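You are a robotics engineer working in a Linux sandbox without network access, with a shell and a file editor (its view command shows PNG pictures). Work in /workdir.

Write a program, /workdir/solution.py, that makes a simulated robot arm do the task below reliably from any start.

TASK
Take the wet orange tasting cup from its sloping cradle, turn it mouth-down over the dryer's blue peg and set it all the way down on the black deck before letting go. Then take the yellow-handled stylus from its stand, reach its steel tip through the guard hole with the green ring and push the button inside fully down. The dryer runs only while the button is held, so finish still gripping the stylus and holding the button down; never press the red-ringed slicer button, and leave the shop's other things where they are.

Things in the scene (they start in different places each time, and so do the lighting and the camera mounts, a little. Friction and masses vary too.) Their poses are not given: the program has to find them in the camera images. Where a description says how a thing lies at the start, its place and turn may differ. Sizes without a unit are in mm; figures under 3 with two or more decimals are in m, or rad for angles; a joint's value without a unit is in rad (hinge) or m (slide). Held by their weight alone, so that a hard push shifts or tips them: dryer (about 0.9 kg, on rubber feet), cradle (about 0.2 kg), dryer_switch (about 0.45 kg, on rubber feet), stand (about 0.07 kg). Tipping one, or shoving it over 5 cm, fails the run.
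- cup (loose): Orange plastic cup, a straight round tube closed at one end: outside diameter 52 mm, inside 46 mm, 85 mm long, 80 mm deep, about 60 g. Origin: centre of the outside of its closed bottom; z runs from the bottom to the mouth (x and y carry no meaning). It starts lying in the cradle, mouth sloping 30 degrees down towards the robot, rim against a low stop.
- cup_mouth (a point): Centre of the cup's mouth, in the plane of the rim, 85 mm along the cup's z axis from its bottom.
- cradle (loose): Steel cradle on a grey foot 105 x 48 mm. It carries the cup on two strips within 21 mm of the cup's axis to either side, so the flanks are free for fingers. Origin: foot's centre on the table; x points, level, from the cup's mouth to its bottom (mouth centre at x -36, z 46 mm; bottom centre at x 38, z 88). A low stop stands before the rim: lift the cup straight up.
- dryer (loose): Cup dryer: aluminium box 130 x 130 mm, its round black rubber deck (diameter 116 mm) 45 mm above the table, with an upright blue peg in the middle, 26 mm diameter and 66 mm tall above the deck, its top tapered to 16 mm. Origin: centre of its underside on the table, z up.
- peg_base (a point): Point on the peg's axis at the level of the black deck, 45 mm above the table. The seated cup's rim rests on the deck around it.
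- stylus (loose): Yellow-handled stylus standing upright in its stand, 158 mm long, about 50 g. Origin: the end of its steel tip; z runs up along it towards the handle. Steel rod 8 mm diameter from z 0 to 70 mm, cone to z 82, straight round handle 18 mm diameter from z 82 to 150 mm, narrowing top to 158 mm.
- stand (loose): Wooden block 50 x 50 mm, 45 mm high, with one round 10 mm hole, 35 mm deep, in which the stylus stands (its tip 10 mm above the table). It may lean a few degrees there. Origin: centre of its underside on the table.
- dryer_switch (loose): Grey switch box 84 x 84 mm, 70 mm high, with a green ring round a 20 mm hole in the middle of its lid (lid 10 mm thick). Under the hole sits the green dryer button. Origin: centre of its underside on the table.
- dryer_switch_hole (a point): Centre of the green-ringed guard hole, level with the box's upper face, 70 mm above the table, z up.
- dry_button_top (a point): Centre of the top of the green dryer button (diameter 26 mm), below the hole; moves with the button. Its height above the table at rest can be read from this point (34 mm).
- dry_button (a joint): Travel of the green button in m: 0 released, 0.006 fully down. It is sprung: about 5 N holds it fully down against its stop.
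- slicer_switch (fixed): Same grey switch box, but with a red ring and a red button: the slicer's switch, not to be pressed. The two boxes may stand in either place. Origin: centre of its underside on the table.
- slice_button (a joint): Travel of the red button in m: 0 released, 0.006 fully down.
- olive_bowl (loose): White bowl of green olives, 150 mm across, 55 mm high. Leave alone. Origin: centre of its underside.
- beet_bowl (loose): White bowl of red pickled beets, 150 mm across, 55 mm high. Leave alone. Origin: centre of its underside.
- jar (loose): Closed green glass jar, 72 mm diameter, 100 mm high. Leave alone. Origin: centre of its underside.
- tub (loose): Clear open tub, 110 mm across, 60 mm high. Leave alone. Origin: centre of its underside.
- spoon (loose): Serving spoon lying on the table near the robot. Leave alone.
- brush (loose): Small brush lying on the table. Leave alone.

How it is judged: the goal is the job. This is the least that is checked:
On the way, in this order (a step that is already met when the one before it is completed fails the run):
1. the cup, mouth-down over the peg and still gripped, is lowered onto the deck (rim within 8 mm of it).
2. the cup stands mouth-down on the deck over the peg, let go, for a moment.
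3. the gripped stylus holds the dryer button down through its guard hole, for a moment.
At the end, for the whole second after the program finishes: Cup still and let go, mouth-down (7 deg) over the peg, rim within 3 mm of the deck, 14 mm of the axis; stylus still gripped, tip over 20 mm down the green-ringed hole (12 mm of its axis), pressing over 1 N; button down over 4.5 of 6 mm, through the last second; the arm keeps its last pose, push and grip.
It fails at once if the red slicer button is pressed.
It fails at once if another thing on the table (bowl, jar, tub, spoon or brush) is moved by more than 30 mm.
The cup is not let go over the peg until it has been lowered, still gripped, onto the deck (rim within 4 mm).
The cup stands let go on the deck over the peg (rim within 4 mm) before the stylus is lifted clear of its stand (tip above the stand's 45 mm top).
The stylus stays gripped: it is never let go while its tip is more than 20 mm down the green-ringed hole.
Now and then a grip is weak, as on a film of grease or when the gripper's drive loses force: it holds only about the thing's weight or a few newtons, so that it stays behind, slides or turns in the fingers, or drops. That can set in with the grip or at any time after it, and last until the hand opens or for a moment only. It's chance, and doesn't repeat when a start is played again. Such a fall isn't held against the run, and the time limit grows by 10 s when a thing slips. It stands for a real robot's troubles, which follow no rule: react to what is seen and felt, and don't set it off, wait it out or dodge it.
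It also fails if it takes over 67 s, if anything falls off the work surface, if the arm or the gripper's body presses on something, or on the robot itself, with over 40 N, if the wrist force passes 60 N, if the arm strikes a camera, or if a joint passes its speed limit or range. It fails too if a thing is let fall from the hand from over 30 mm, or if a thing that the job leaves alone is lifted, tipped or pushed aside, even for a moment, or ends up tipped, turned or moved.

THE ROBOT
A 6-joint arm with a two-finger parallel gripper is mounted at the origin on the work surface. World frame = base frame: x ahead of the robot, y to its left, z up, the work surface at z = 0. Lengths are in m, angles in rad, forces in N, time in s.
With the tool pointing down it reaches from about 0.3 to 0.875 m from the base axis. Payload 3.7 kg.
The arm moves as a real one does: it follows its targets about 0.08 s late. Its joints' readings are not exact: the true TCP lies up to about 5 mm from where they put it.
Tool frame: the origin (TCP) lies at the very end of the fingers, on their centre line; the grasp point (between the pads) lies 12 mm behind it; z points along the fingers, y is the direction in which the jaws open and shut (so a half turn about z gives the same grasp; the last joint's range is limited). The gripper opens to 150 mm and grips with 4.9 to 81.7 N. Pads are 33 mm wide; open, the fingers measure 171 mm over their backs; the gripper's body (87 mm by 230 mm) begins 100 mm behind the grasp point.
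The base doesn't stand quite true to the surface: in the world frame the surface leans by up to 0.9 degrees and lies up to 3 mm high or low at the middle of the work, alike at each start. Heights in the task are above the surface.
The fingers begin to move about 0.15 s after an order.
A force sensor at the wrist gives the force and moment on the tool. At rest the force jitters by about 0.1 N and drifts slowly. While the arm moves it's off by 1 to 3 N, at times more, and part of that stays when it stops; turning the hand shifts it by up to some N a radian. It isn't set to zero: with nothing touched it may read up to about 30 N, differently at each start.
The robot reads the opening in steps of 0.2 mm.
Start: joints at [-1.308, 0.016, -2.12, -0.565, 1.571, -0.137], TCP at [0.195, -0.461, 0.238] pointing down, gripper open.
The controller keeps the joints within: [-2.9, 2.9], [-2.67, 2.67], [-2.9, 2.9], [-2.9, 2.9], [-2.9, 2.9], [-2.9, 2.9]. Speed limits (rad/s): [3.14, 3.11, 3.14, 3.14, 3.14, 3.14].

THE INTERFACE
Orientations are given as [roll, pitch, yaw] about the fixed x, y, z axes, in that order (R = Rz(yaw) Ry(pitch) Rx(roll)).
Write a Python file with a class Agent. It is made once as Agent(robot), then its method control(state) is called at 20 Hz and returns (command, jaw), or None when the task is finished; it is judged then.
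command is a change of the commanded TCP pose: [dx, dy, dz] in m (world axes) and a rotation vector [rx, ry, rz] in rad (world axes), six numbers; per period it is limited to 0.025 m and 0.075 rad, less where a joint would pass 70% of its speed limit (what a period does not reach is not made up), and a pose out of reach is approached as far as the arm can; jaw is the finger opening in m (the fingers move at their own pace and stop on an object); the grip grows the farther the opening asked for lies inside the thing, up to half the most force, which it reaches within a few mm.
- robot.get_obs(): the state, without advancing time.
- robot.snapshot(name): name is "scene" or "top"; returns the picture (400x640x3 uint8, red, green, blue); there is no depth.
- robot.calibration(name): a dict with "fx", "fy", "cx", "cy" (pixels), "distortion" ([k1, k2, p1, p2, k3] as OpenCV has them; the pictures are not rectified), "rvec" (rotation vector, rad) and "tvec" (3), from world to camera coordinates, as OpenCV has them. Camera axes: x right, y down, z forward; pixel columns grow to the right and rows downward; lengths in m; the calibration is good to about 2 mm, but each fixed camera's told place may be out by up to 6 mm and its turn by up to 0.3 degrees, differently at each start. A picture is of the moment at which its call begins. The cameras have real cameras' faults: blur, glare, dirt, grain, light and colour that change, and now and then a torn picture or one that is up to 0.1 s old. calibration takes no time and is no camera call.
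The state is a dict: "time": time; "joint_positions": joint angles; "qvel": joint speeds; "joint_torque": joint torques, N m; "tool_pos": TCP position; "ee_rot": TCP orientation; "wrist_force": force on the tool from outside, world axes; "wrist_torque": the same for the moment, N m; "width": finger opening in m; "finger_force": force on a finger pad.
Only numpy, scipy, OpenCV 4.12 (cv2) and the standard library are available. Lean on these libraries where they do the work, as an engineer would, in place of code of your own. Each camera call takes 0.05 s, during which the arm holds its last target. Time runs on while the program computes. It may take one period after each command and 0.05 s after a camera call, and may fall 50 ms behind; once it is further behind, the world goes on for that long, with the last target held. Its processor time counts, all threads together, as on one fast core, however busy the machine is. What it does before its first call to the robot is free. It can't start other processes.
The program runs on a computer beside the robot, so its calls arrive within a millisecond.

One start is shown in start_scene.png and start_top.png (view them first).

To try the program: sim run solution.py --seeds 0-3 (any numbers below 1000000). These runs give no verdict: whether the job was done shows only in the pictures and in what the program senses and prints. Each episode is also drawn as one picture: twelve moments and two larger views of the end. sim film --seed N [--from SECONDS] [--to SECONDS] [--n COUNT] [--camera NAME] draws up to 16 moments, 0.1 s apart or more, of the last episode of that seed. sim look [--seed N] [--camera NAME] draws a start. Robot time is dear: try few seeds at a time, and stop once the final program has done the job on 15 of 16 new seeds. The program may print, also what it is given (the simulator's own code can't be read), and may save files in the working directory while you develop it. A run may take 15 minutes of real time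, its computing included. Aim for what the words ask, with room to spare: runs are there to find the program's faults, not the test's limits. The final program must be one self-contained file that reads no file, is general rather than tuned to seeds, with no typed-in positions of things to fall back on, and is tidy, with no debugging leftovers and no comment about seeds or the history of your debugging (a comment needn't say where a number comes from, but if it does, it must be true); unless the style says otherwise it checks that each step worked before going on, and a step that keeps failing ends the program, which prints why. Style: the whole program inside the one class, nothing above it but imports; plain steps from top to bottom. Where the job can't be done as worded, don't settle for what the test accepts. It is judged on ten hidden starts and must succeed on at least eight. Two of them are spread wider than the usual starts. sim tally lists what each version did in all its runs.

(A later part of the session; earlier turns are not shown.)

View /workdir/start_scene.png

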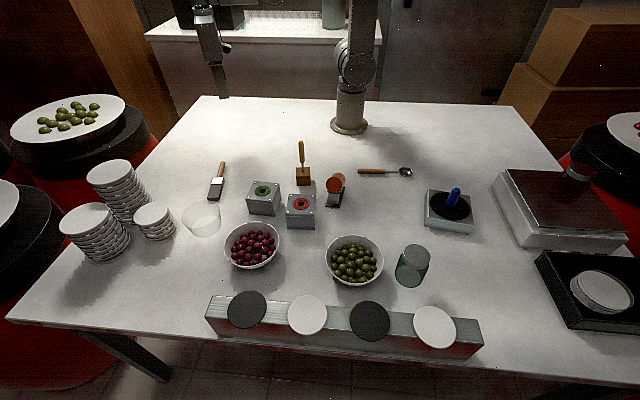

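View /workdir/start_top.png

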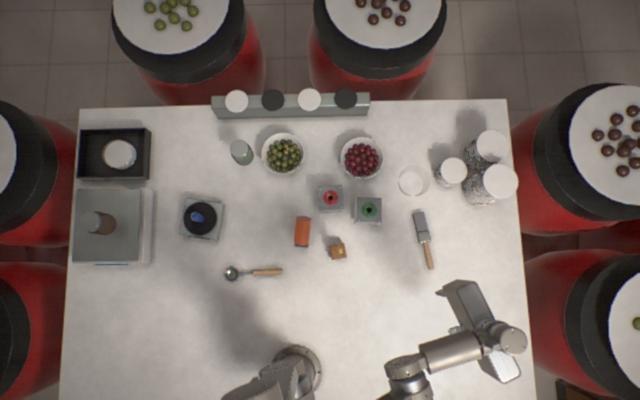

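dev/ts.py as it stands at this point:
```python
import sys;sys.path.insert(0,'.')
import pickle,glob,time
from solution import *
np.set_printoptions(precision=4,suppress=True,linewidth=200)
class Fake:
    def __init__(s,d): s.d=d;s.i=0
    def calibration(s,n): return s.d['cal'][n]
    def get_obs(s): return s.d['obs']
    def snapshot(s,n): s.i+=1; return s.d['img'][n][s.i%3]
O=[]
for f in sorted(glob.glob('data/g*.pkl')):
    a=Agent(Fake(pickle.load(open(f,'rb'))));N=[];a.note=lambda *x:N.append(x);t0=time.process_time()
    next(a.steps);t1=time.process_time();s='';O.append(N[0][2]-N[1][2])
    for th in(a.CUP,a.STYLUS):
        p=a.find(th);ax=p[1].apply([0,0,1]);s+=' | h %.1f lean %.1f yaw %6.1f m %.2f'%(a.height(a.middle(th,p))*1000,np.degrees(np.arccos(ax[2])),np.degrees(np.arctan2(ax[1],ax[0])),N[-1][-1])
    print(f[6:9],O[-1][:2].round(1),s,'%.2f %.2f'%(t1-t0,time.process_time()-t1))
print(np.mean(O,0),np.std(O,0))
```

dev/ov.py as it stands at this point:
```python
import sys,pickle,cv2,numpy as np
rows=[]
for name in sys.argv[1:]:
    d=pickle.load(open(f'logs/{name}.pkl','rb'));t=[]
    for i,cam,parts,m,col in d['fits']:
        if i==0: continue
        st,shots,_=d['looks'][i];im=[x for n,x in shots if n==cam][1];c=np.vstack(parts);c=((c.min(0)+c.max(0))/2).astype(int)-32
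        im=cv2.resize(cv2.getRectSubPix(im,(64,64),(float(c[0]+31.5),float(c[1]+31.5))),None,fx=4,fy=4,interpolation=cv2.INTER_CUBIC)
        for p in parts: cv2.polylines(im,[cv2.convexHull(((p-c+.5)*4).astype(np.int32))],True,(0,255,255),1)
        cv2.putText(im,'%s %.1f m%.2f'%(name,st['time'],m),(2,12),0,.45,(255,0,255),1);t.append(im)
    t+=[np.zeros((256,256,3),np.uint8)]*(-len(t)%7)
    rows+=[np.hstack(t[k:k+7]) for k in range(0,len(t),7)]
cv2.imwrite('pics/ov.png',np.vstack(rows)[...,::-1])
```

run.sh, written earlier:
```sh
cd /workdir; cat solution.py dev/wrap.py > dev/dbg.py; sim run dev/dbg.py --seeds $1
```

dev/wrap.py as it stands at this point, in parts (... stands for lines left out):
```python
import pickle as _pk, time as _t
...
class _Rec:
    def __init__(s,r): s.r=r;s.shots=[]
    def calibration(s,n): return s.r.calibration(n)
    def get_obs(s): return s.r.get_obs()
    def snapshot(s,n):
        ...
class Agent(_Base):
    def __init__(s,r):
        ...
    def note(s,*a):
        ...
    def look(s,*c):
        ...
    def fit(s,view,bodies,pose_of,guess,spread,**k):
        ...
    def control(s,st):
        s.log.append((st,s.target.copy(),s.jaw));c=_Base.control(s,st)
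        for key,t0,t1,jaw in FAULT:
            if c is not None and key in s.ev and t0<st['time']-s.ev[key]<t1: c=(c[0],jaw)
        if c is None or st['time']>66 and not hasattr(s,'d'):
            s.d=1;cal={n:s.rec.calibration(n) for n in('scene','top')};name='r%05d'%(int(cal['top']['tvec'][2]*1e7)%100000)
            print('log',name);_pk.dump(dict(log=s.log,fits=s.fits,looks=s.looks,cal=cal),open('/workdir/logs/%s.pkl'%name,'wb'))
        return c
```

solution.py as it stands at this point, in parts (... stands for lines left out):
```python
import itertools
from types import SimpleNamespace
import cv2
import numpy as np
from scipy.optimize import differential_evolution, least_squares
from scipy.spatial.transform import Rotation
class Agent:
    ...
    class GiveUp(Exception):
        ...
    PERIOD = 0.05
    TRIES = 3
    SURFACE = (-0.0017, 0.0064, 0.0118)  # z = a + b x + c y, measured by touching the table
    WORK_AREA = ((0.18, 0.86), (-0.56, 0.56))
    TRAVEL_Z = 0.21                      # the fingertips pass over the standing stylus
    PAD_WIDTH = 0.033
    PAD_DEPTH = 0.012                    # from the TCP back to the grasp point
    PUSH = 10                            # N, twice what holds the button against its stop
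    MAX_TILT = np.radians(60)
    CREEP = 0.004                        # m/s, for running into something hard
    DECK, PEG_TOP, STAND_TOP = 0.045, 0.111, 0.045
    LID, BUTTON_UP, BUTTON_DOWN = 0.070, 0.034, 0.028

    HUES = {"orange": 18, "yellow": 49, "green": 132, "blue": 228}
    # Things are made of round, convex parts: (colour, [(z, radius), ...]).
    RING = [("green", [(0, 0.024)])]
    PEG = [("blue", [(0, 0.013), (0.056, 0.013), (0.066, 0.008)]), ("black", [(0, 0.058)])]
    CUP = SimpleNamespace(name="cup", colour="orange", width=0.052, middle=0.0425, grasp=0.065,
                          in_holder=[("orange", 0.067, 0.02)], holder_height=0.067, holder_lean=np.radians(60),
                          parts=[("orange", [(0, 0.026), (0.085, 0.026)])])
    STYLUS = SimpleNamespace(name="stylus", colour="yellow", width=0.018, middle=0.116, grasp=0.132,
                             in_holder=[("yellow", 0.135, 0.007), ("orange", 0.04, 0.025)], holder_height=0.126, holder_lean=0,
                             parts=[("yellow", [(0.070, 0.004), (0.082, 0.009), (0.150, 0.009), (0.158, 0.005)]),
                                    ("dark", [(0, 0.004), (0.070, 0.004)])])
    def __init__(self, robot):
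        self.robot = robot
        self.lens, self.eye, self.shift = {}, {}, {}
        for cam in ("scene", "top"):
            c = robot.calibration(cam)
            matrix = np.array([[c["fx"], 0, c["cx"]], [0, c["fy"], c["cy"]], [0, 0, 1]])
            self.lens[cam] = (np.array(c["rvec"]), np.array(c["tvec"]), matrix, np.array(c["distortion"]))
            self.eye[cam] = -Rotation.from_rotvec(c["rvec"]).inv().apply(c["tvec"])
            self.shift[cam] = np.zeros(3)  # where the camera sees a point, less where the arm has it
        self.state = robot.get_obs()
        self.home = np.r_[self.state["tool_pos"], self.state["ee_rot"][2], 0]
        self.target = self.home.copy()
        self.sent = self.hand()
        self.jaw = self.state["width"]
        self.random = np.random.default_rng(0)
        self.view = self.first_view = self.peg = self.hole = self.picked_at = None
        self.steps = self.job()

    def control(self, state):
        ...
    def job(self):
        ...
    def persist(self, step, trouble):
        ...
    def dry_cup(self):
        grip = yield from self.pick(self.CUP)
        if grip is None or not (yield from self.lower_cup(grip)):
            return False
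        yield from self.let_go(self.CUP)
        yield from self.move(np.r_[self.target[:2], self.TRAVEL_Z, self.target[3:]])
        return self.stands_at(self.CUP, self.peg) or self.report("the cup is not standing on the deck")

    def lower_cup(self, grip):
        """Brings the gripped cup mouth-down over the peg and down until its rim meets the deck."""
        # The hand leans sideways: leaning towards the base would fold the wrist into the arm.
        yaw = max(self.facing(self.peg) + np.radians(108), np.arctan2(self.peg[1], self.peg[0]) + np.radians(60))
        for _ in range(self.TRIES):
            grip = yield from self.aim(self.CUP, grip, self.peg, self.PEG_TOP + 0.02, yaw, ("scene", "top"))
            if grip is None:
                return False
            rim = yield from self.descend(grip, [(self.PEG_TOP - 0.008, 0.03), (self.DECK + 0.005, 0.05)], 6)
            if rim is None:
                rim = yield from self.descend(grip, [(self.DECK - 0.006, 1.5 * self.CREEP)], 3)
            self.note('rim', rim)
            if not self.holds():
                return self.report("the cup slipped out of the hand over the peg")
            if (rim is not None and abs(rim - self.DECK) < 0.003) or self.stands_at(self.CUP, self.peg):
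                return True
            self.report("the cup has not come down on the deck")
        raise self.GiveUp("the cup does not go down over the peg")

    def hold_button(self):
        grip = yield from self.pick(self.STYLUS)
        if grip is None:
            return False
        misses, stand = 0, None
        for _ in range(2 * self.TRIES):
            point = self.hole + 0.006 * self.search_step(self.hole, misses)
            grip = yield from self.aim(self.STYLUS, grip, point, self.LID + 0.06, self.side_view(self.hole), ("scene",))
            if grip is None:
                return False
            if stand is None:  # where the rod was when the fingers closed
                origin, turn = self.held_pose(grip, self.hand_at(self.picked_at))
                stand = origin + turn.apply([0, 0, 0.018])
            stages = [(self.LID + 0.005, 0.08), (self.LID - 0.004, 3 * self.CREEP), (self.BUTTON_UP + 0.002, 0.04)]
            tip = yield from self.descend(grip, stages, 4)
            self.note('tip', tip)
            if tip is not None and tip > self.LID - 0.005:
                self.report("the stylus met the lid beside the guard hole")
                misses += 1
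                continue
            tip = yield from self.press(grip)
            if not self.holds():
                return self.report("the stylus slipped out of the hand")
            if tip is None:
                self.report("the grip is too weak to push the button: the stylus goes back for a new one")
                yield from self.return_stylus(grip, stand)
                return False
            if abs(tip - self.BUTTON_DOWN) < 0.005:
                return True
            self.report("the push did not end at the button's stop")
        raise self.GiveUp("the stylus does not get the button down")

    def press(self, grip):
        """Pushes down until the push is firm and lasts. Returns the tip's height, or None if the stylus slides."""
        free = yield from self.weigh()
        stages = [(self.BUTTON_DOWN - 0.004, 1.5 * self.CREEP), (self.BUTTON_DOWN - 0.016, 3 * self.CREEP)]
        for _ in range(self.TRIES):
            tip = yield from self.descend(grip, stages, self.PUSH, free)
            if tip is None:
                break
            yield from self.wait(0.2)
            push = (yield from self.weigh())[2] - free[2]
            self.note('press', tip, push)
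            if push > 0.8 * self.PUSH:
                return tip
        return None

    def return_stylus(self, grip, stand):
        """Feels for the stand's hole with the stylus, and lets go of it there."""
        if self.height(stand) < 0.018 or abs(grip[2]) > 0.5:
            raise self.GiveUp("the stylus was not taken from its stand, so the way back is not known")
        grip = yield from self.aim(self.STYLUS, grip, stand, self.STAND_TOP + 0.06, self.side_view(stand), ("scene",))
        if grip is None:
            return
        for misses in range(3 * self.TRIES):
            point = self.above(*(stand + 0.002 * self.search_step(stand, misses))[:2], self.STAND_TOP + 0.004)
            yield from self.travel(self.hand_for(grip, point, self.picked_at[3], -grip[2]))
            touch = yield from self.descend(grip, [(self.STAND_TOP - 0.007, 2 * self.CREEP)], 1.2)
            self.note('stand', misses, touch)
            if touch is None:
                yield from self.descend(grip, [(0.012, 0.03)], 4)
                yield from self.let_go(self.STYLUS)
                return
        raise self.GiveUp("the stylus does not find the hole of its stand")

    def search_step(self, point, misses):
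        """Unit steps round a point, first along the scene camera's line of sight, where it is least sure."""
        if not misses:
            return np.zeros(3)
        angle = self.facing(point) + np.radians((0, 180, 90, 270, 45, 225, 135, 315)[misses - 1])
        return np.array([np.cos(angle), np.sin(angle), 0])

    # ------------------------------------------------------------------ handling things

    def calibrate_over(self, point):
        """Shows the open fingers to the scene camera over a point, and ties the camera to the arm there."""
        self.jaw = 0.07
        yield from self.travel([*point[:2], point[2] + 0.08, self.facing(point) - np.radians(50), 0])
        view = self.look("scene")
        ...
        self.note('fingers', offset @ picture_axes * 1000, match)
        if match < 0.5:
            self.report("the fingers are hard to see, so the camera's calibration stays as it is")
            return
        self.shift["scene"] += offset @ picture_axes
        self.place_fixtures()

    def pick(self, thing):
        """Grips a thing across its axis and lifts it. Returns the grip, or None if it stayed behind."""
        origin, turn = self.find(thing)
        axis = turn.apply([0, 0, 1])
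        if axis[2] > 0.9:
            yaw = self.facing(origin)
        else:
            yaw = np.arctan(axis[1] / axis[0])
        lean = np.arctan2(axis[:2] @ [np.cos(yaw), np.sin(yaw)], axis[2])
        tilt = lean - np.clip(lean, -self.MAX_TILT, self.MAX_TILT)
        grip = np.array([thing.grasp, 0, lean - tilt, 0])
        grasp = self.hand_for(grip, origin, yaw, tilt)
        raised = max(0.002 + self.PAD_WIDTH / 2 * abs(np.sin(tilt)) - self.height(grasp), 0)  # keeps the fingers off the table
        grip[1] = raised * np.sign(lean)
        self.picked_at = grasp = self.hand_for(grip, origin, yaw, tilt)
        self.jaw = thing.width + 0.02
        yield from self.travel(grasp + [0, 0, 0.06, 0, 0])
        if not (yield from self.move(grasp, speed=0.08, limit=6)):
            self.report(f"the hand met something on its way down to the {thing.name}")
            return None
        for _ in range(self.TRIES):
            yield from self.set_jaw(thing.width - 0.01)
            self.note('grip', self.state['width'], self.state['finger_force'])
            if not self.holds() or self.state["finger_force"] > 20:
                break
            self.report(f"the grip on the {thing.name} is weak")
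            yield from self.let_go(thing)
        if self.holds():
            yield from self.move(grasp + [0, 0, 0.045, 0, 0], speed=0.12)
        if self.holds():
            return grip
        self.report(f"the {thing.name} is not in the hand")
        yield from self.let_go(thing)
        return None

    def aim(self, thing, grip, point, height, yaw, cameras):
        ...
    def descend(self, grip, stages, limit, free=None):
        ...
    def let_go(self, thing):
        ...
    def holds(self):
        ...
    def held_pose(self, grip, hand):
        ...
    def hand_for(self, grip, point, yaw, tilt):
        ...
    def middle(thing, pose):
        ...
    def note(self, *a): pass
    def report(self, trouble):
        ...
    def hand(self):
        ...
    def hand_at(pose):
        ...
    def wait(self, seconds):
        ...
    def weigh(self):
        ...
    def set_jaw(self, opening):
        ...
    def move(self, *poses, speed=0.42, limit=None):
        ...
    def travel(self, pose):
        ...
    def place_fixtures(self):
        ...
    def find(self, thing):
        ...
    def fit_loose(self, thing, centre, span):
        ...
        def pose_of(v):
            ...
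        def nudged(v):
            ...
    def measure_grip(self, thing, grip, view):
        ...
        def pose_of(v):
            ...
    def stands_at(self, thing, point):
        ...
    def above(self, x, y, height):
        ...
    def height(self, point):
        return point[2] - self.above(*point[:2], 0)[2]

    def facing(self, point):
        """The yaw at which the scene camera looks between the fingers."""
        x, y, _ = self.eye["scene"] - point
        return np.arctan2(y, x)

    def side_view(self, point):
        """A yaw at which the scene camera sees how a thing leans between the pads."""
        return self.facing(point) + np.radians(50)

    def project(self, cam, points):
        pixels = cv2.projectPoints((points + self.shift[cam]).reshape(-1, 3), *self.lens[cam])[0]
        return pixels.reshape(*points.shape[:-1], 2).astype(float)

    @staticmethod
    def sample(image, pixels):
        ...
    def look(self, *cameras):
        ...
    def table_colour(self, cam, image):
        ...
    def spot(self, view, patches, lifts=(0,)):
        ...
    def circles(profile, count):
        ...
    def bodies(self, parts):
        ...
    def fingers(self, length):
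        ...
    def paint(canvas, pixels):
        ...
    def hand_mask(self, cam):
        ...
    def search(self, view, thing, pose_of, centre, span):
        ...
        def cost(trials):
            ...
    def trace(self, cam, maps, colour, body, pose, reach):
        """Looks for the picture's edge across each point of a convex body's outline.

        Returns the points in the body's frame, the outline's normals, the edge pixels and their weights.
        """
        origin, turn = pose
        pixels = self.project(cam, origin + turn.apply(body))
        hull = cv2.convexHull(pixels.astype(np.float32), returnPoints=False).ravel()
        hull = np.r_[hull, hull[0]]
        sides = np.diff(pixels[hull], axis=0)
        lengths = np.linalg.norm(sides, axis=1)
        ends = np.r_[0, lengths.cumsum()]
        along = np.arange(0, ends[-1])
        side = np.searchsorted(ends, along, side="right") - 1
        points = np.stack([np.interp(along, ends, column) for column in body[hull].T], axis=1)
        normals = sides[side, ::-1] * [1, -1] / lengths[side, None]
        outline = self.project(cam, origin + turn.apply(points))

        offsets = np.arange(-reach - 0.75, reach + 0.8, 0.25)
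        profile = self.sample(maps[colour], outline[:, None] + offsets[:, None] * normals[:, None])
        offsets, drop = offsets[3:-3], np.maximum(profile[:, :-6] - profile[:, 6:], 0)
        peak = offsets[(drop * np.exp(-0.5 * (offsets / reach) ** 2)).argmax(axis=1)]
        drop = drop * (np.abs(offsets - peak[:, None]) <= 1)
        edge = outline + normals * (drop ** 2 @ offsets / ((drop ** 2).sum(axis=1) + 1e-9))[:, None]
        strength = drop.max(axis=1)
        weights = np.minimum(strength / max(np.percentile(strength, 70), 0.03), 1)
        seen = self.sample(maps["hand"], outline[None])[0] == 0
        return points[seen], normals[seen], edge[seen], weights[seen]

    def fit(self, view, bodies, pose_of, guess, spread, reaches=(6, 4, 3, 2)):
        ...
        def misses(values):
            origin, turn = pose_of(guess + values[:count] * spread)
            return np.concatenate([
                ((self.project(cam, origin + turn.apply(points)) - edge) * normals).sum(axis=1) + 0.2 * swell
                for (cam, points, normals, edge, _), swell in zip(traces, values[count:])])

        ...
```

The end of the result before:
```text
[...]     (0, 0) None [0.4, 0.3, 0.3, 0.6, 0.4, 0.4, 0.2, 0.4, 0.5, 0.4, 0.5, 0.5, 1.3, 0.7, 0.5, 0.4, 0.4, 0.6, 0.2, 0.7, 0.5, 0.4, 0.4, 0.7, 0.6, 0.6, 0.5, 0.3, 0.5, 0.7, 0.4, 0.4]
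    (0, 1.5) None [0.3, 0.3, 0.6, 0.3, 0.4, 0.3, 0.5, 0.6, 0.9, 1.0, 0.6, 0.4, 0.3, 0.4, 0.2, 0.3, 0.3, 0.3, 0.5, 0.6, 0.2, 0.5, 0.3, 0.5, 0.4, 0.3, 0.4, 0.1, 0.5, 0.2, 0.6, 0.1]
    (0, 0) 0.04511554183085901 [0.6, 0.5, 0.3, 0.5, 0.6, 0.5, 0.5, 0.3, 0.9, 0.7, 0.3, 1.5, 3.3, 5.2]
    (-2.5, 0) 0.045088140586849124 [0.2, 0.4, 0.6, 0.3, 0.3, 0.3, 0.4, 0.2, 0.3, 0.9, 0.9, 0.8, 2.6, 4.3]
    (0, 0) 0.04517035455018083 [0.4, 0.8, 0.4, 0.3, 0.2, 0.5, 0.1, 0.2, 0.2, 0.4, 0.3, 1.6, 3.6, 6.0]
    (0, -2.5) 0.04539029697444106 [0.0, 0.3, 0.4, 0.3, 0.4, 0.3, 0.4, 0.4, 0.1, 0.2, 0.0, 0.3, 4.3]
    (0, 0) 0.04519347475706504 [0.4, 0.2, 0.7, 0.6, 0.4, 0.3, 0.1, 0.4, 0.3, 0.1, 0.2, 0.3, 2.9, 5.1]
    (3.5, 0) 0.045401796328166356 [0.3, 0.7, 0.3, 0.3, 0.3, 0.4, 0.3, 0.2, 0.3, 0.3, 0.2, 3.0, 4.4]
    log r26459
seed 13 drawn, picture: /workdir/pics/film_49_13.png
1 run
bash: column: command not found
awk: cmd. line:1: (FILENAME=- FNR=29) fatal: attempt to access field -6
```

```bash
cd /workdir; python3 - <<'E'
exec(open('dev/ed.py').read())
between("    def hold_button(self)","    def press(",'''    def hold_button(self):
        grip = yield from self.pick(self.STYLUS, self.find(self.STYLUS))
        # The scene camera is least sure along its line of sight, so a miss is followed up that way first.
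        offsets = Rotation.from_euler("z", self.facing(self.hole)).apply(
            [(0, 0, 0), (0.006, 0, 0), (-0.006, 0, 0), (0, 0.006, 0), (0, -0.006, 0)]).tolist()
        for _ in range(len(offsets)):
            grip = yield from self.aim_stylus(grip, self.hole + offsets[0])
            if grip is None:
                return False
            stages = [(self.LID + 0.005, 0.08), (self.LID - 0.004, 3 * self.CREEP), (self.BUTTON_UP + 0.002, 0.04)]
            tip = yield from self.descend(grip, stages, 4)
            self.note('tip', tip)
            if tip is not None and tip > self.LID - 0.005:
                self.report("the stylus met the lid beside the guard hole")
                offsets.pop(0)
                continue
            tip = yield from self.press(grip)
            if not self.holds():
                return self.report("the stylus slipped out of the hand")
            if tip is None:
                self.report("the stylus slides in the fingers")
                grip = yield from self.regrip_stylus(grip)
            elif abs(tip - self.BUTTON_DOWN) > 0.005:
                self.report("the push did not end at the button's stop")
            else:
                return True
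        raise self.GiveUp("the stylus does not get the button down")

    def aim_stylus(self, grip, point):
        """Holds the stylus over a point of the lid, turned so that the scene camera sees it lean between the pads."""
        if grip is None:
            return None
        yaw = self.facing(self.hole) + np.radians(50)
        return (yield from self.aim(self.STYLUS, grip, point, self.LID + 0.06, yaw, ("scene",)))

''')
between("    def return_stylus","    # ------------------------------------------------------------------ handling",'''    def regrip_stylus(self, grip):
        """Stands the stylus on its flat tip on the lid, clear of the hole, and opens the fingers for a moment."""
        grip = yield from self.aim_stylus(grip, self.hole + [0.03, 0, 0])
        if grip is not None:
            yield from self.descend(grip, [(self.LID + 0.005, 0.08), (self.LID - 0.005, 2 * self.CREEP)], 2.5)
            closed, self.jaw = self.jaw, self.STYLUS.width + 0.012
            yield from self.wait(0.15)
            self.jaw = closed
            yield from self.wait(0.5)
            self.note('regrip', self.state['width'], self.state['finger_force'])
        return grip

''')
rep("self.BUTTON_DOWN - 0.016, 3","self.BUTTON_DOWN - 0.012, 3")
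between("    def side_view","    def project(","")
rep("DECK, PEG_TOP, STAND_TOP = 0.045, 0.111, 0.045","DECK, PEG_TOP = 0.045, 0.111")
rep('''    def pick(self, thing):''','''    def pick(self, thing, pose):''');rep("origin, turn = self.find(thing)","origin, turn = pose")
rep('''        grip = yield from self.pick(self.CUP)
''','''        origin, turn = self.find(self.CUP)
        axis = turn.apply([0, 0, 1])
        if axis[2] < 0.3 and axis @ self.wrong_axis > 0:
            origin, turn = origin + 2 * self.CUP.middle * axis, turn * Rotation.from_euler("x", np.pi)
        grip = yield from self.pick(self.CUP, (origin, turn))
''')
rep("self.lower_cup(grip))","self.lower_cup(grip, turn.apply([0, 0, 1])))")
rep("def lower_cup(self, grip):","def lower_cup(self, grip, picked_axis):")
rep('''            self.report("the cup has not come down on the deck")
''','''            if picked_axis[2] < 0.3 and rim is not None and rim > self.PEG_TOP - 0.008:
                # A fallen cup's outline does not tell its ends apart, but the peg does.
                self.report("the cup was picked up the wrong way round and is laid back")
                self.wrong_axis = picked_axis
                yield from self.travel(self.picked_at + [0, 0, 0.012, 0, 0])
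                yield from self.move(self.picked_at, speed=2 * self.CREEP, limit=3)
                yield from self.let_go(self.CUP)
                return False
            self.report("the cup has not come down on the deck")
''')
rep("        self.steps = self.job()","        self.wrong_axis = np.zeros(3)\n        self.steps = self.job()")
save()
E
OMP_NUM_THREADS=1 python3 dev/ts.py | cut -c1-4,16-
python3 - <<'E'
w=open('/workdir/dev/wrap.py').read()
w=w.replace("<t1: c=(c[0],jaw)","<t1 and not(t1>50 and (s.jaw>jaw or getattr(s,'cleared',0))): c=(c[0],jaw)\n            if t1>50 and key in s.ev and s.jaw>jaw: s.cleared=1")
open('/workdir/dev/wrap.py','w').write(w)
E
sh dev/run.sh 14 "(('tip',0),0,99,0.0181)";  sh dev/run.sh 15 "(('grip',1),1.9,2.3,0.026)"; sh dev/run.sh 16 "(('grip',0),1.9,2.4,0.06)"
```

```text
000   | h 66.1 lean 60.1 yaw  -16.3 m 1.00 | h 128.3 lean 3.7 yaw -168.0 m 0.99 0.18 0.39
001   | h 64.5 lean 59.2 yaw   -0.3 m 1.00 | h 125.0 lean 0.5 yaw  -91.1 m 1.00 0.18 0.36
002 | h 66.2 lean 59.9 yaw  -22.7 m 1.00 | h 126.8 lean 0.7 yaw -123.1 m 1.00 0.20 0.31
003   | h 64.8 lean 59.7 yaw   11.8 m 0.91 | h 127.4 lean 1.3 yaw -134.8 m 1.00 0.16 0.39
004   | h 64.6 lean 59.7 yaw  -10.0 m 0.99 | h 124.4 lean 0.0 yaw  -98.4 m 1.00 0.18 0.40
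005   | h 66.1 lean 60.2 yaw  -14.1 m 0.97 | h 128.5 lean 1.4 yaw -150.5 m 1.00 0.18 0.40
006   | h 67.5 lean 59.2 yaw   16.4 m 0.93 | h 129.0 lean 1.9 yaw -149.9 m 1.00 0.17 0.36
007   | h 66.5 lean 60.8 yaw  -22.1 m 1.00 | h 128.5 lean 1.5 yaw -141.9 m 1.00 0.15 0.38
008   | h 66.6 lean 59.2 yaw   15.3 m 0.97 | h 127.0 lean 1.9 yaw -152.3 m 0.99 0.16 0.39
009   | h 65.8 lean 60.2 yaw  -13.2 m 1.00 | h 123.8 lean 0.2 yaw  -40.2 m 0.95 0.13 0.38
010   | h 64.6 lean 59.3 yaw   13.4 m 1.00 | h 126.8 lean 1.0 yaw -104.9 m 1.00 0.17 0.38
011   | h 68.1 lean 59.6 yaw  -23.8 m 1.00 | h 127.2 lean 0.9 yaw  -16.7 m 1.00 0.17 0.33
012   | h 66.2 lean 60.0 yaw  -15.7 m 0.92 | h 125.5 lean 0.7 yaw -161.8 m 0.93 0.17 0.37
013 | h 66.1 lean 59.0 yaw    7.1 m 1.00 | h 127.1 lean 0.3 yaw  160.3 m 0.97 0.18 0.39
014   | h 65.7 lean 59.9 yaw  -26.6 m 0.99 | h 125.4 lean 0.6 yaw -104.7 m 1.00 0.16 0.35
015   | h 65.9 lean 59.3 yaw   -2.9 m 0.99 | h 126.7 lean 2.1 yaw -151.9 m 0.97 0.17 0.36
016   | h 65.0 lean 60.0 yaw   -5.8 m 1.00 | h 126.8 lean 0.8 yaw -105.2 m 1.00 0.13 0.27
017   | h 66.6 lean 58.2 yaw    6.2 m 0.99 | h 124.4 lean 0.8 yaw -149.9 m 1.00 0.17 0.34
018   | h 66.0 lean 58.8 yaw    9.1 m 1.00 | h 123.9 lean 1.2 yaw  -21.5 m 1.00 0.17 0.39
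019   | h 67.0 lean 60.2 yaw   -9.4 m 0.98 | h 128.5 lean 1.3 yaw -160.2 m 1.00 0.19 0.37
020   | h 66.1 lean 58.9 yaw   12.3 m 0.94 | h 126.6 lean 1.6 yaw -149.5 m 1.00 0.21 0.34
021   | h 65.4 lean 58.6 yaw   17.4 m 0.98 | h 125.1 lean 0.8 yaw -120.8 m 0.92 0.20 0.39
022 | h 66.5 lean 60.1 yaw  -23.3 m 1.00 | h 125.5 lean 0.9 yaw -145.7 m 1.00 0.16 0.36
023 | h 65.7 lean 59.4 yaw  -16.5 m 0.93 | h 127.1 lean 2.2 yaw -167.2 m 1.00 0.14 0.39
024   | h 66.9 lean 60.1 yaw  -18.6 m 1.00 | h 127.3 lean 2.9 yaw -151.3 m 1.00 0.12 0.29
025   | h 66.4 lean 58.7 yaw    9.4 m 0.98 | h 128.3 lean 0.7 yaw  173.1 m 1.00 0.11 0.29
026 | h 65.7 lean 59.7 yaw  -13.3 m 1.00 | h 125.1 lean 0.7 yaw -130.6 m 1.00 0.16 0.36
027   | h 66.5 lean 58.8 yaw  -11.4 m 0.99 | h 126.5 lean 0.4 yaw -143.3 m 0.93 0.14 0.33
[-2.2  0.0025] [2.2247 2.6962 0.0317]
seed 14: ran (66.85 s, 0.65 s of it while the program computed)
  peaks (forces smoothed over 0.04 s; joint_speed as a share of its limit): {'wrist_N': 14.64, 'joint_speed': 0.55}
  printed:
      3.10 fingers [-0.7512  6.0145  1.0893] 0.783
      3.10 find cup [0.5459 0.0275 0.0683] [0.8516 0.1018 0.5143] 1.0
      6.65 grip 0.0522 40.8498
      10.20 held cup [ 0.0649 -0.0022  1.0284  0.0008] 1.0
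      14.30 rim 0.0454
      15.80 stands cup [-0.0002  0.0005 -0.0005  0.0188  0.0021] 1.0
      19.50 fingers [-0.0498  0.41   -0.0475] 0.7524
      19.50 find stylus [ 0.4064 -0.1944  0.1251] [-0.0106  0.0035  0.9999] 0.96
      23.65 grip 0.0171 40.6736
      25.85 held stylus [ 0.1333 -0.0051 -0.0306  0.    ] 0.8286
      29.15 tip None
    32.0 s: the stylus slides in the fingers
      33.15 held stylus [ 0.135  -0.0017 -0.0865  0.    ] 0.6667
      33.15 held2 stylus [ 0.1948 -0.0029 -0.085  -0.    ] 0.74
      36.70 regrip 0.0081 0.0
    37.6 s: the stylus slipped out of the hand
      40.30 find stylus [ 0.4115 -0.2025  0.0959] [0.1635 0.1068 0.9807] 0.5211
      40.30 find stylus [ 0.5384 -0.0942  0.1052] [-0.4959  0.4571  0.7383] 1.0
      40.30 find stylus [ 0.5386 -0.0942  0.1053] [-0.4905  0.4557  0.7428] 1.0
      45.25 grip 0.0179 5.0017
    45.2 s: the grip on the stylus is weak
      46.65 grip 0.0173 40.8411
      49.65 held stylus [ 0.1349 -0.0019 -0.6568 -0.    ] 0.9375
      50.25 held stylus [ 0.135  -0.003  -0.6721 -0.    ] 0.9241
      52.65 tip 0.0672
    52.6 s: the stylus met the lid beside the guard hole
      53.45 held stylus [ 0.1362 -0.003  -0.6714 -0.    ] 0.8861
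      55.85 tip 0.066
    55.9 s: the stylus met the lid beside the guard hole
      56.70 held stylus [ 0.1353 -0.0032 -0.6797 -0.    ] 0.8718
      59.05 tip 0.0669
    59.0 s: the stylus met the lid beside the guard hole
      59.85 held stylus [ 0.1356 -0.0021 -0.6617 -0.    ] 0.9359
      62.30 tip 0.0666
    62.3 s: the stylus met the lid beside the guard hole
      63.15 held stylus [ 0.1351 -0.0025 -0.6648 -0.    ] 0.8333
      65.50 tip 0.0671
    65.5 s: the stylus met the lid beside the guard hole
    Stopped at 65.5 s: the stylus does not get the button down
    log r44298
seed 14 drawn, picture: /workdir/pics/film_50_14.png
1 run
seed 15: ran (52.33 s, 0.68 s of it while the program computed)
  peaks (forces smoothed over 0.04 s; joint_speed as a share of its limit): {'wrist_N': 7.12, 'joint_speed': 0.49}
  printed:
      3.20 fingers [ 0.7949  4.3241 -0.4368] 0.7632
      3.20 find cup [0.5877 0.0346 0.0682] [ 0.8578 -0.0416  0.5124] 0.9742
      6.66 grip 0.0522 40.8296
      10.46 held cup [ 0.0644 -0.0046  1.0361 -0.0006] 0.9851
      14.56 rim 0.0455
      16.06 stands cup [-0.0023  0.0015 -0.0011  0.0237 -0.0009] 1.0
      19.96 fingers [ 0.2264  0.5938 -0.3351] 0.7387
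      19.96 find stylus [ 0.4785 -0.131   0.1271] [-0.0337 -0.0165  0.9993] 0.9615
      24.15 grip 0.0171 40.85
      26.30 held stylus [ 0.1536 -0.0056 -0.0769 -0.    ] 0.6941
      26.30 held2 stylus [ 0.1063  0.0013 -0.0252 -0.    ] 0.4894
    27.0 s: the stylus slipped out of the hand
      29.51 find stylus [ 0.4707 -0.1284  0.0899] [ 0.1523 -0.0773  0.9853] 0.3684
      29.51 find stylus [ 0.6309 -0.0534  0.1153] [0.6176 0.376  0.6908] 1.0
      29.51 find stylus [ 0.6308 -0.0534  0.1153] [0.6191 0.3743 0.6904] 1.0
      34.77 grip 0.0173 40.7159
      37.08 held stylus [ 0.1351 -0.0017  0.78    0.    ] 0.9639
      39.27 tip 0.069
    39.3 s: the stylus met the lid beside the guard hole
      40.08 held stylus [ 0.1354 -0.0008  0.7903  0.    ] 0.9146
      42.23 tip 0.0687
    42.2 s: the stylus met the lid beside the guard hole
      43.02 held stylus [ 0.1355 -0.0013  0.7868  0.    ] 0.9634
      45.17 tip 0.0686
    45.2 s: the stylus met the lid beside the guard hole
      45.98 held stylus [ 0.1351 -0.002   0.7815  0.    ] 0.9012
      48.08 tip 0.069
    48.1 s: the stylus met the lid beside the guard hole
      48.88 held stylus [ 0.1356 -0.0019  0.7788  0.    ] 0.9146
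      51.02 tip 0.0685
    51.0 s: the stylus met the lid beside the guard hole
    Stopped at 51.0 s: the stylus does not get the button down
    log r47267
seed 15 drawn, picture: /workdir/pics/film_51_15.png
1 run
seed 16: ran (26.92 s, 0.77 s of it while the program computed)
  peaks (forces smoothed over 0.04 s; joint_speed as a share of its limit): {'wrist_N': 6.11, 'joint_speed': 0.42}
  printed:
      2.85 fingers [ 3.8774  6.7403 -5.4294] 0.783
      2.85 find cup [ 0.5669 -0.0649  0.0679] [0.8474 0.0949 0.5224] 1.0
      6.27 grip 0.0522 40.8492
    9.9 s: the cup slipped out of the hand
      13.47 find cup [ 0.5578 -0.062   0.0545] [0.7628 0.1149 0.6363] 0.1761
      13.47 find cup [0.6655 0.0464 0.0315] [-0.5847 -0.8112  0.0071] 0.7814
      13.47 find cup [0.6637 0.0462 0.04  ] [-0.6116 -0.7832  0.1116] 0.5792
    17.9 s: the hand met something on its way down to the cup
      21.09 find cup [ 0.557  -0.0642  0.0479] [0.838  0.1032 0.5359] 0.2067
      21.09 find cup [0.6646 0.0475 0.0332] [ 0.5893  0.8078 -0.0173] 0.7596
      21.09 find cup [0.6645 0.0475 0.0333] [ 0.5928  0.8051 -0.0223] 0.765
    25.6 s: the hand met something on its way down to the cup
    Stopped at 25.6 s: the cup could not be set on the dryer
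    log r59922
seed 16 drawn, picture: /workdir/pics/film_52_16.png
1 run
```

View /workdir/pics/film_50_14.png

View /workdir/pics/film_52_16.png

```bash
cd /workdir; python3 dev/ov.py r44298 r47267; python3 - <<'E'
import pickle,numpy as np
np.set_printoptions(precision=4,suppress=True,linewidth=200)
d=pickle.load(open('logs/r44298.pkl','rb'))
for st,tg,j in d['log'][::2]:
    if 31.5<st['time']<37 or 44.8<st['time']<45.8: print('%.2f'%st['time'],st['tool_pos'],round(j,4),st['wrist_force'].round(1),round(st['width'],4),round(st['finger_force'],1))
E
```

View /workdir/pics/ov.png

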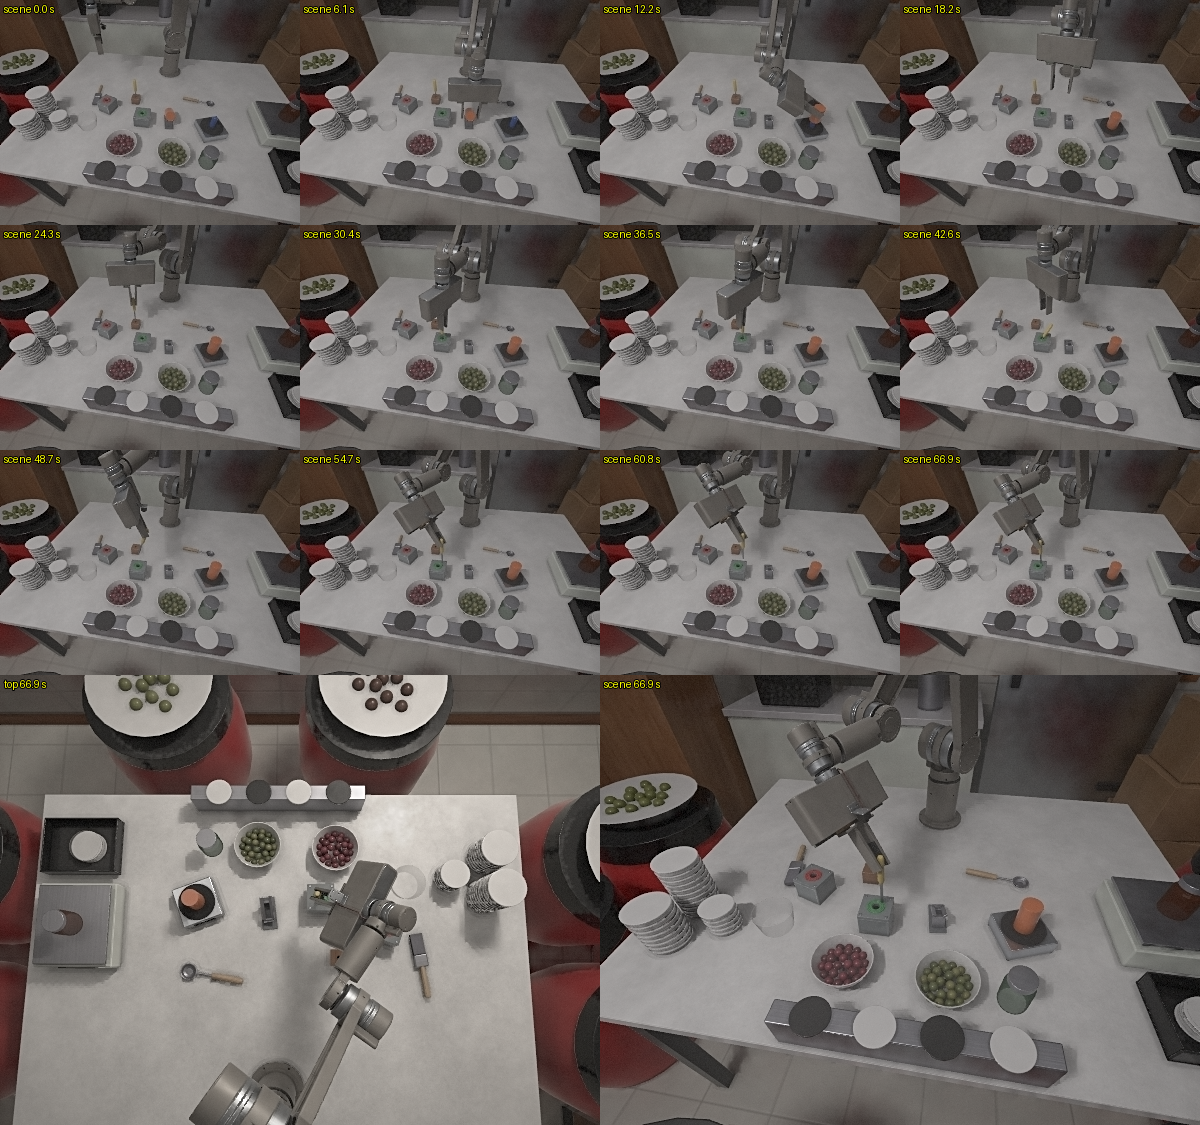

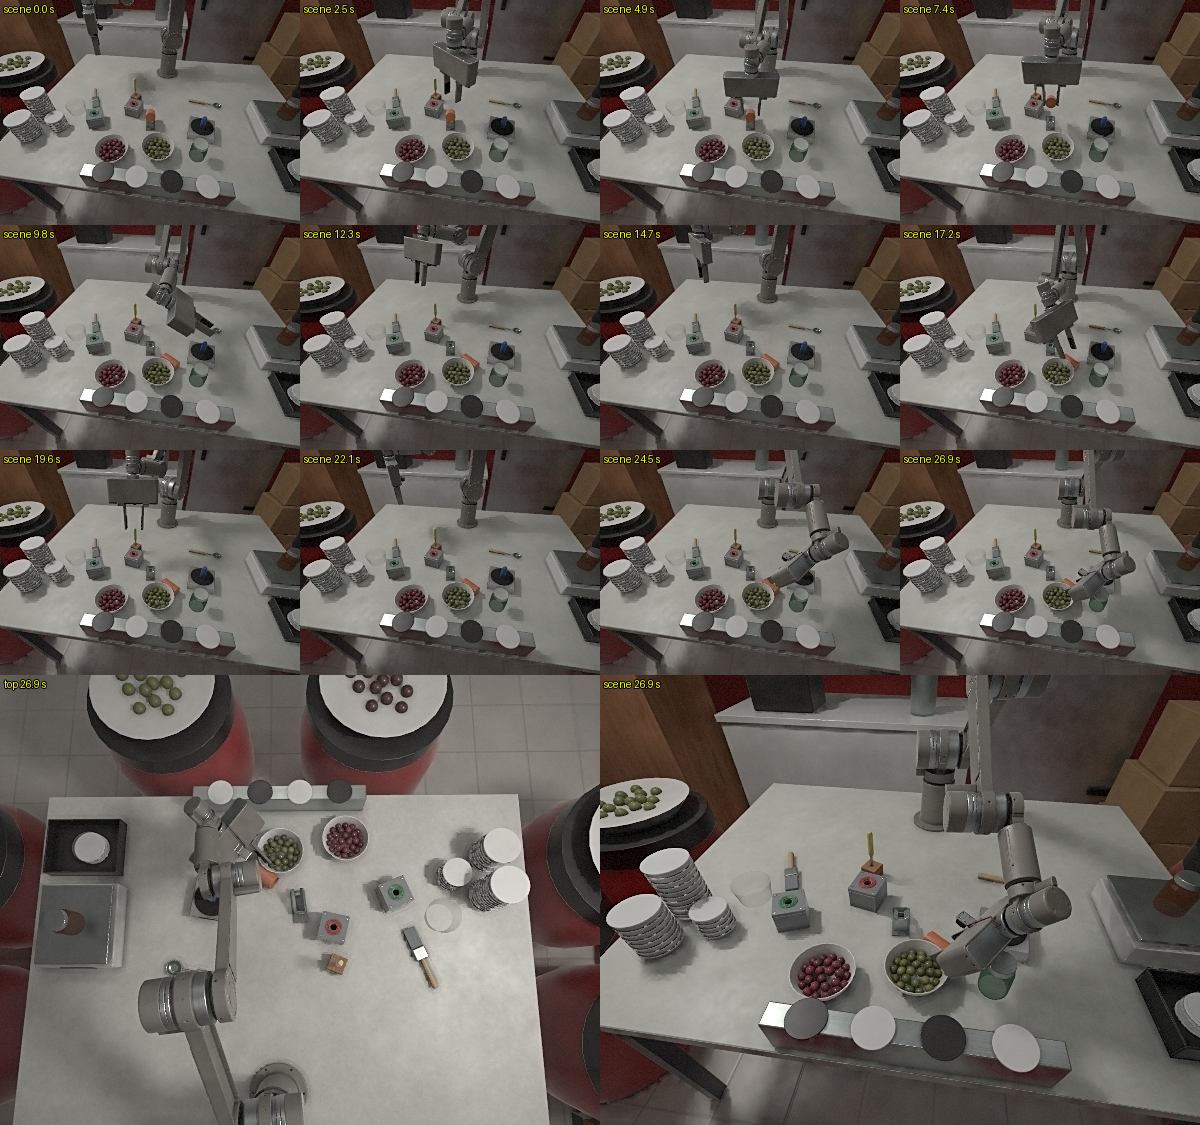

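```text
31.55 [ 0.5682 -0.1158  0.1441] 0.008 [ 4.6  3.9 -2. ] 0.0181 0.0
31.65 [ 0.5682 -0.1158  0.1428] 0.008 [ 4.6  4.1 -1.4] 0.0181 0.0
31.75 [ 0.5682 -0.1158  0.1416] 0.008 [ 5.1  3.6 -1.8] 0.0181 0.0
31.85 [ 0.5682 -0.1158  0.1404] 0.008 [ 4.8  3.9 -2.4] 0.0181 0.0
31.95 [ 0.5682 -0.1158  0.1393] 0.008 [ 5.   3.7 -2. ] 0.0181 0.0
32.05 [ 0.5681 -0.1158  0.1385] 0.008 [ 5.   3.9 -2.1] 0.0181 0.1
32.15 [ 0.5677 -0.1157  0.1385] 0.008 [ 5.4  3.6 -3.1] 0.0181 0.3
32.25 [ 0.5658 -0.1151  0.1455] 0.008 [ 4.6  3.3 -5.1] 0.0181 0.2
32.35 [ 0.5665 -0.1153  0.1649] 0.008 [ 5.1  4.3 -2.5] 0.0181 0.0
32.45 [ 0.5675 -0.1156  0.1905] 0.008 [ 4.1  5.6 -2.5] 0.0181 0.0
32.55 [ 0.5683 -0.1158  0.2164] 0.008 [ 4.6  5.2 -1.4] 0.0181 0.0
32.65 [ 0.569  -0.1161  0.2382] 0.008 [ 3.4  3.  -1. ] 0.0181 0.0
32.75 [ 0.5729 -0.1166  0.2519] 0.008 [ 2.8  4.7 -1.9] 0.0181 0.0
32.85 [ 0.5834 -0.1169  0.2557] 0.008 [ 4.5  3.7 -2.7] 0.0181 0.0
32.95 [ 0.594  -0.1167  0.2539] 0.008 [ 6.4  3.7 -1.8] 0.0181 0.0
33.05 [ 0.5982 -0.1164  0.2522] 0.008 [ 5.5  4.1 -2.4] 0.0181 0.0
33.15 [ 0.5981 -0.1161  0.2519] 0.008 [ 4.9  3.7 -2.1] 0.0181 0.0
33.40 [ 0.5974 -0.1163  0.252 ] 0.008 [ 4.5  3.2 -2.5] 0.0181 0.0
33.50 [ 0.5964 -0.1182  0.2537] 0.008 [ 4.5  4.5 -2.1] 0.0181 0.0
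33.60 [ 0.5969 -0.1186  0.2556] 0.008 [ 5.   4.4 -1.9] 0.0181 0.0
33.70 [ 0.5968 -0.1187  0.2553] 0.008 [ 4.8  3.7 -1.9] 0.0181 0.0
33.80 [ 0.5967 -0.1188  0.255 ] 0.008 [ 4.7  3.6 -2. ] 0.0181 0.0
33.90 [ 0.5971 -0.119   0.2532] 0.008 [ 4.8  3.2 -1.1] 0.0181 0.0
34.00 [ 0.5968 -0.1189  0.245 ] 0.008 [ 6.3  4.2 -1.6] 0.0181 0.0
34.10 [ 0.596  -0.1188  0.2353] 0.008 [ 4.8  4.1 -2. ] 0.0181 0.0
34.20 [ 0.5961 -0.1191  0.2273] 0.008 [ 5.   4.1 -2.3] 0.0181 0.0
34.30 [ 0.5963 -0.1192  0.2197] 0.008 [ 4.5  4.8 -2.4] 0.0181 0.0
34.40 [ 0.5963 -0.1193  0.2118] 0.008 [ 5.9  3.  -1.7] 0.0181 0.0
34.50 [ 0.5962 -0.1193  0.2041] 0.008 [ 4.8  3.4 -1.7] 0.0181 0.0
34.60 [ 0.5957 -0.1192  0.1995] 0.008 [ 4.7  3.5 -2.5] 0.0181 0.0
34.70 [ 0.5963 -0.1193  0.1994] 0.008 [ 4.9  3.5 -1.7] 0.0181 0.0
34.80 [ 0.5967 -0.1195  0.1997] 0.008 [ 4.8  3.3 -2. ] 0.0181 0.0
34.90 [ 0.5967 -0.1195  0.1993] 0.008 [ 5.   3.7 -1.9] 0.0181 0.0
35.00 [ 0.5965 -0.1194  0.1982] 0.008 [ 4.7  3.5 -2.3] 0.0181 0.0
35.10 [ 0.5964 -0.1194  0.1972] 0.008 [ 4.7  3.9 -2. ] 0.0181 0.0
35.20 [ 0.5964 -0.1194  0.1963] 0.008 [ 4.8  3.8 -1.9] 0.0181 0.0
35.30 [ 0.5964 -0.1194  0.1954] 0.008 [ 5.   3.7 -2.3] 0.0181 0.0
35.40 [ 0.5964 -0.1194  0.1946] 0.008 [ 4.9  3.7 -1.8] 0.0181 0.0
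35.50 [ 0.5964 -0.1194  0.1938] 0.008 [ 4.8  3.7 -1.9] 0.0181 0.0
35.60 [ 0.5964 -0.1194  0.193 ] 0.008 [ 4.8  4.  -1.9] 0.0181 0.0
35.70 [ 0.5964 -0.1194  0.1922] 0.008 [ 5.1  3.5 -1.5] 0.0181 0.0
35.80 [ 0.5964 -0.1194  0.1914] 0.008 [ 4.7  3.7 -1.8] 0.0181 0.0
35.90 [ 0.5964 -0.1194  0.1906] 0.008 [ 4.4  3.8 -2. ] 0.0181 0.0
36.00 [ 0.5964 -0.1194  0.1898] 0.008 [ 4.7  3.9 -2. ] 0.0181 0.0
36.10 [ 0.5963 -0.1194  0.1893] 0.03 [ 4.6  3.7 -1.9] 0.0181 0.0
36.20 [ 0.5964 -0.1194  0.1893] 0.03 [ 4.8  3.7 -1.8] 0.0181 0.0
36.30 [ 0.5964 -0.1194  0.1893] 0.008 [ 5.2  4.2 -1.9] 0.027 0.1
36.40 [ 0.5964 -0.1194  0.1893] 0.008 [ 4.5  3.9 -1.7] 0.0258 0.0
36.50 [ 0.5964 -0.1194  0.1893] 0.008 [ 4.9  3.9 -2. ] 0.0122 0.0
36.60 [ 0.5964 -0.1194  0.1893] 0.008 [ 4.9  4.  -1.9] 0.0085 0.0
36.70 [ 0.5964 -0.1194  0.1893] 0.008 [ 5.   3.8 -1.9] 0.0081 0.0
36.80 [ 0.596  -0.1193  0.1894] 0.008 [ 5.2  4.  -2.7] 0.0079 0.0
36.90 [ 0.5946 -0.1189  0.1963] 0.008 [ 4.9  3.7 -3.7] 0.0079 0.0
44.90 [ 0.5306 -0.0874  0.1055] 0.0123 [ 4.7  3.4 -2.3] 0.0278 0.0
45.00 [ 0.5306 -0.0874  0.1055] 0.008 [ 4.4  3.7 -1.9] 0.0193 0.0
45.10 [ 0.5306 -0.0875  0.1055] 0.008 [ 4.4  3.4 -1.8] 0.0173 40.7
45.20 [ 0.5306 -0.0875  0.1055] 0.008 [ 4.9  3.9 -1.8] 0.0175 22.9
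45.30 [ 0.5306 -0.0875  0.1055] 0.008 [ 4.5  3.3 -1.8] 0.0179 3.6
45.40 [ 0.5306 -0.0875  0.1055] 0.0166 [ 4.3  3.1 -2. ] 0.0179 3.5
45.50 [ 0.5306 -0.0875  0.1055] 0.0251 [ 4.9  3.5 -2.1] 0.0173 40.9
45.60 [ 0.5306 -0.0875  0.1055] 0.0337 [ 4.7  3.8 -1.7] 0.0195 0.0
45.70 [ 0.5306 -0.0875  0.1055] 0.038 [ 4.6  3.3 -2.1] 0.0268 0.0
```

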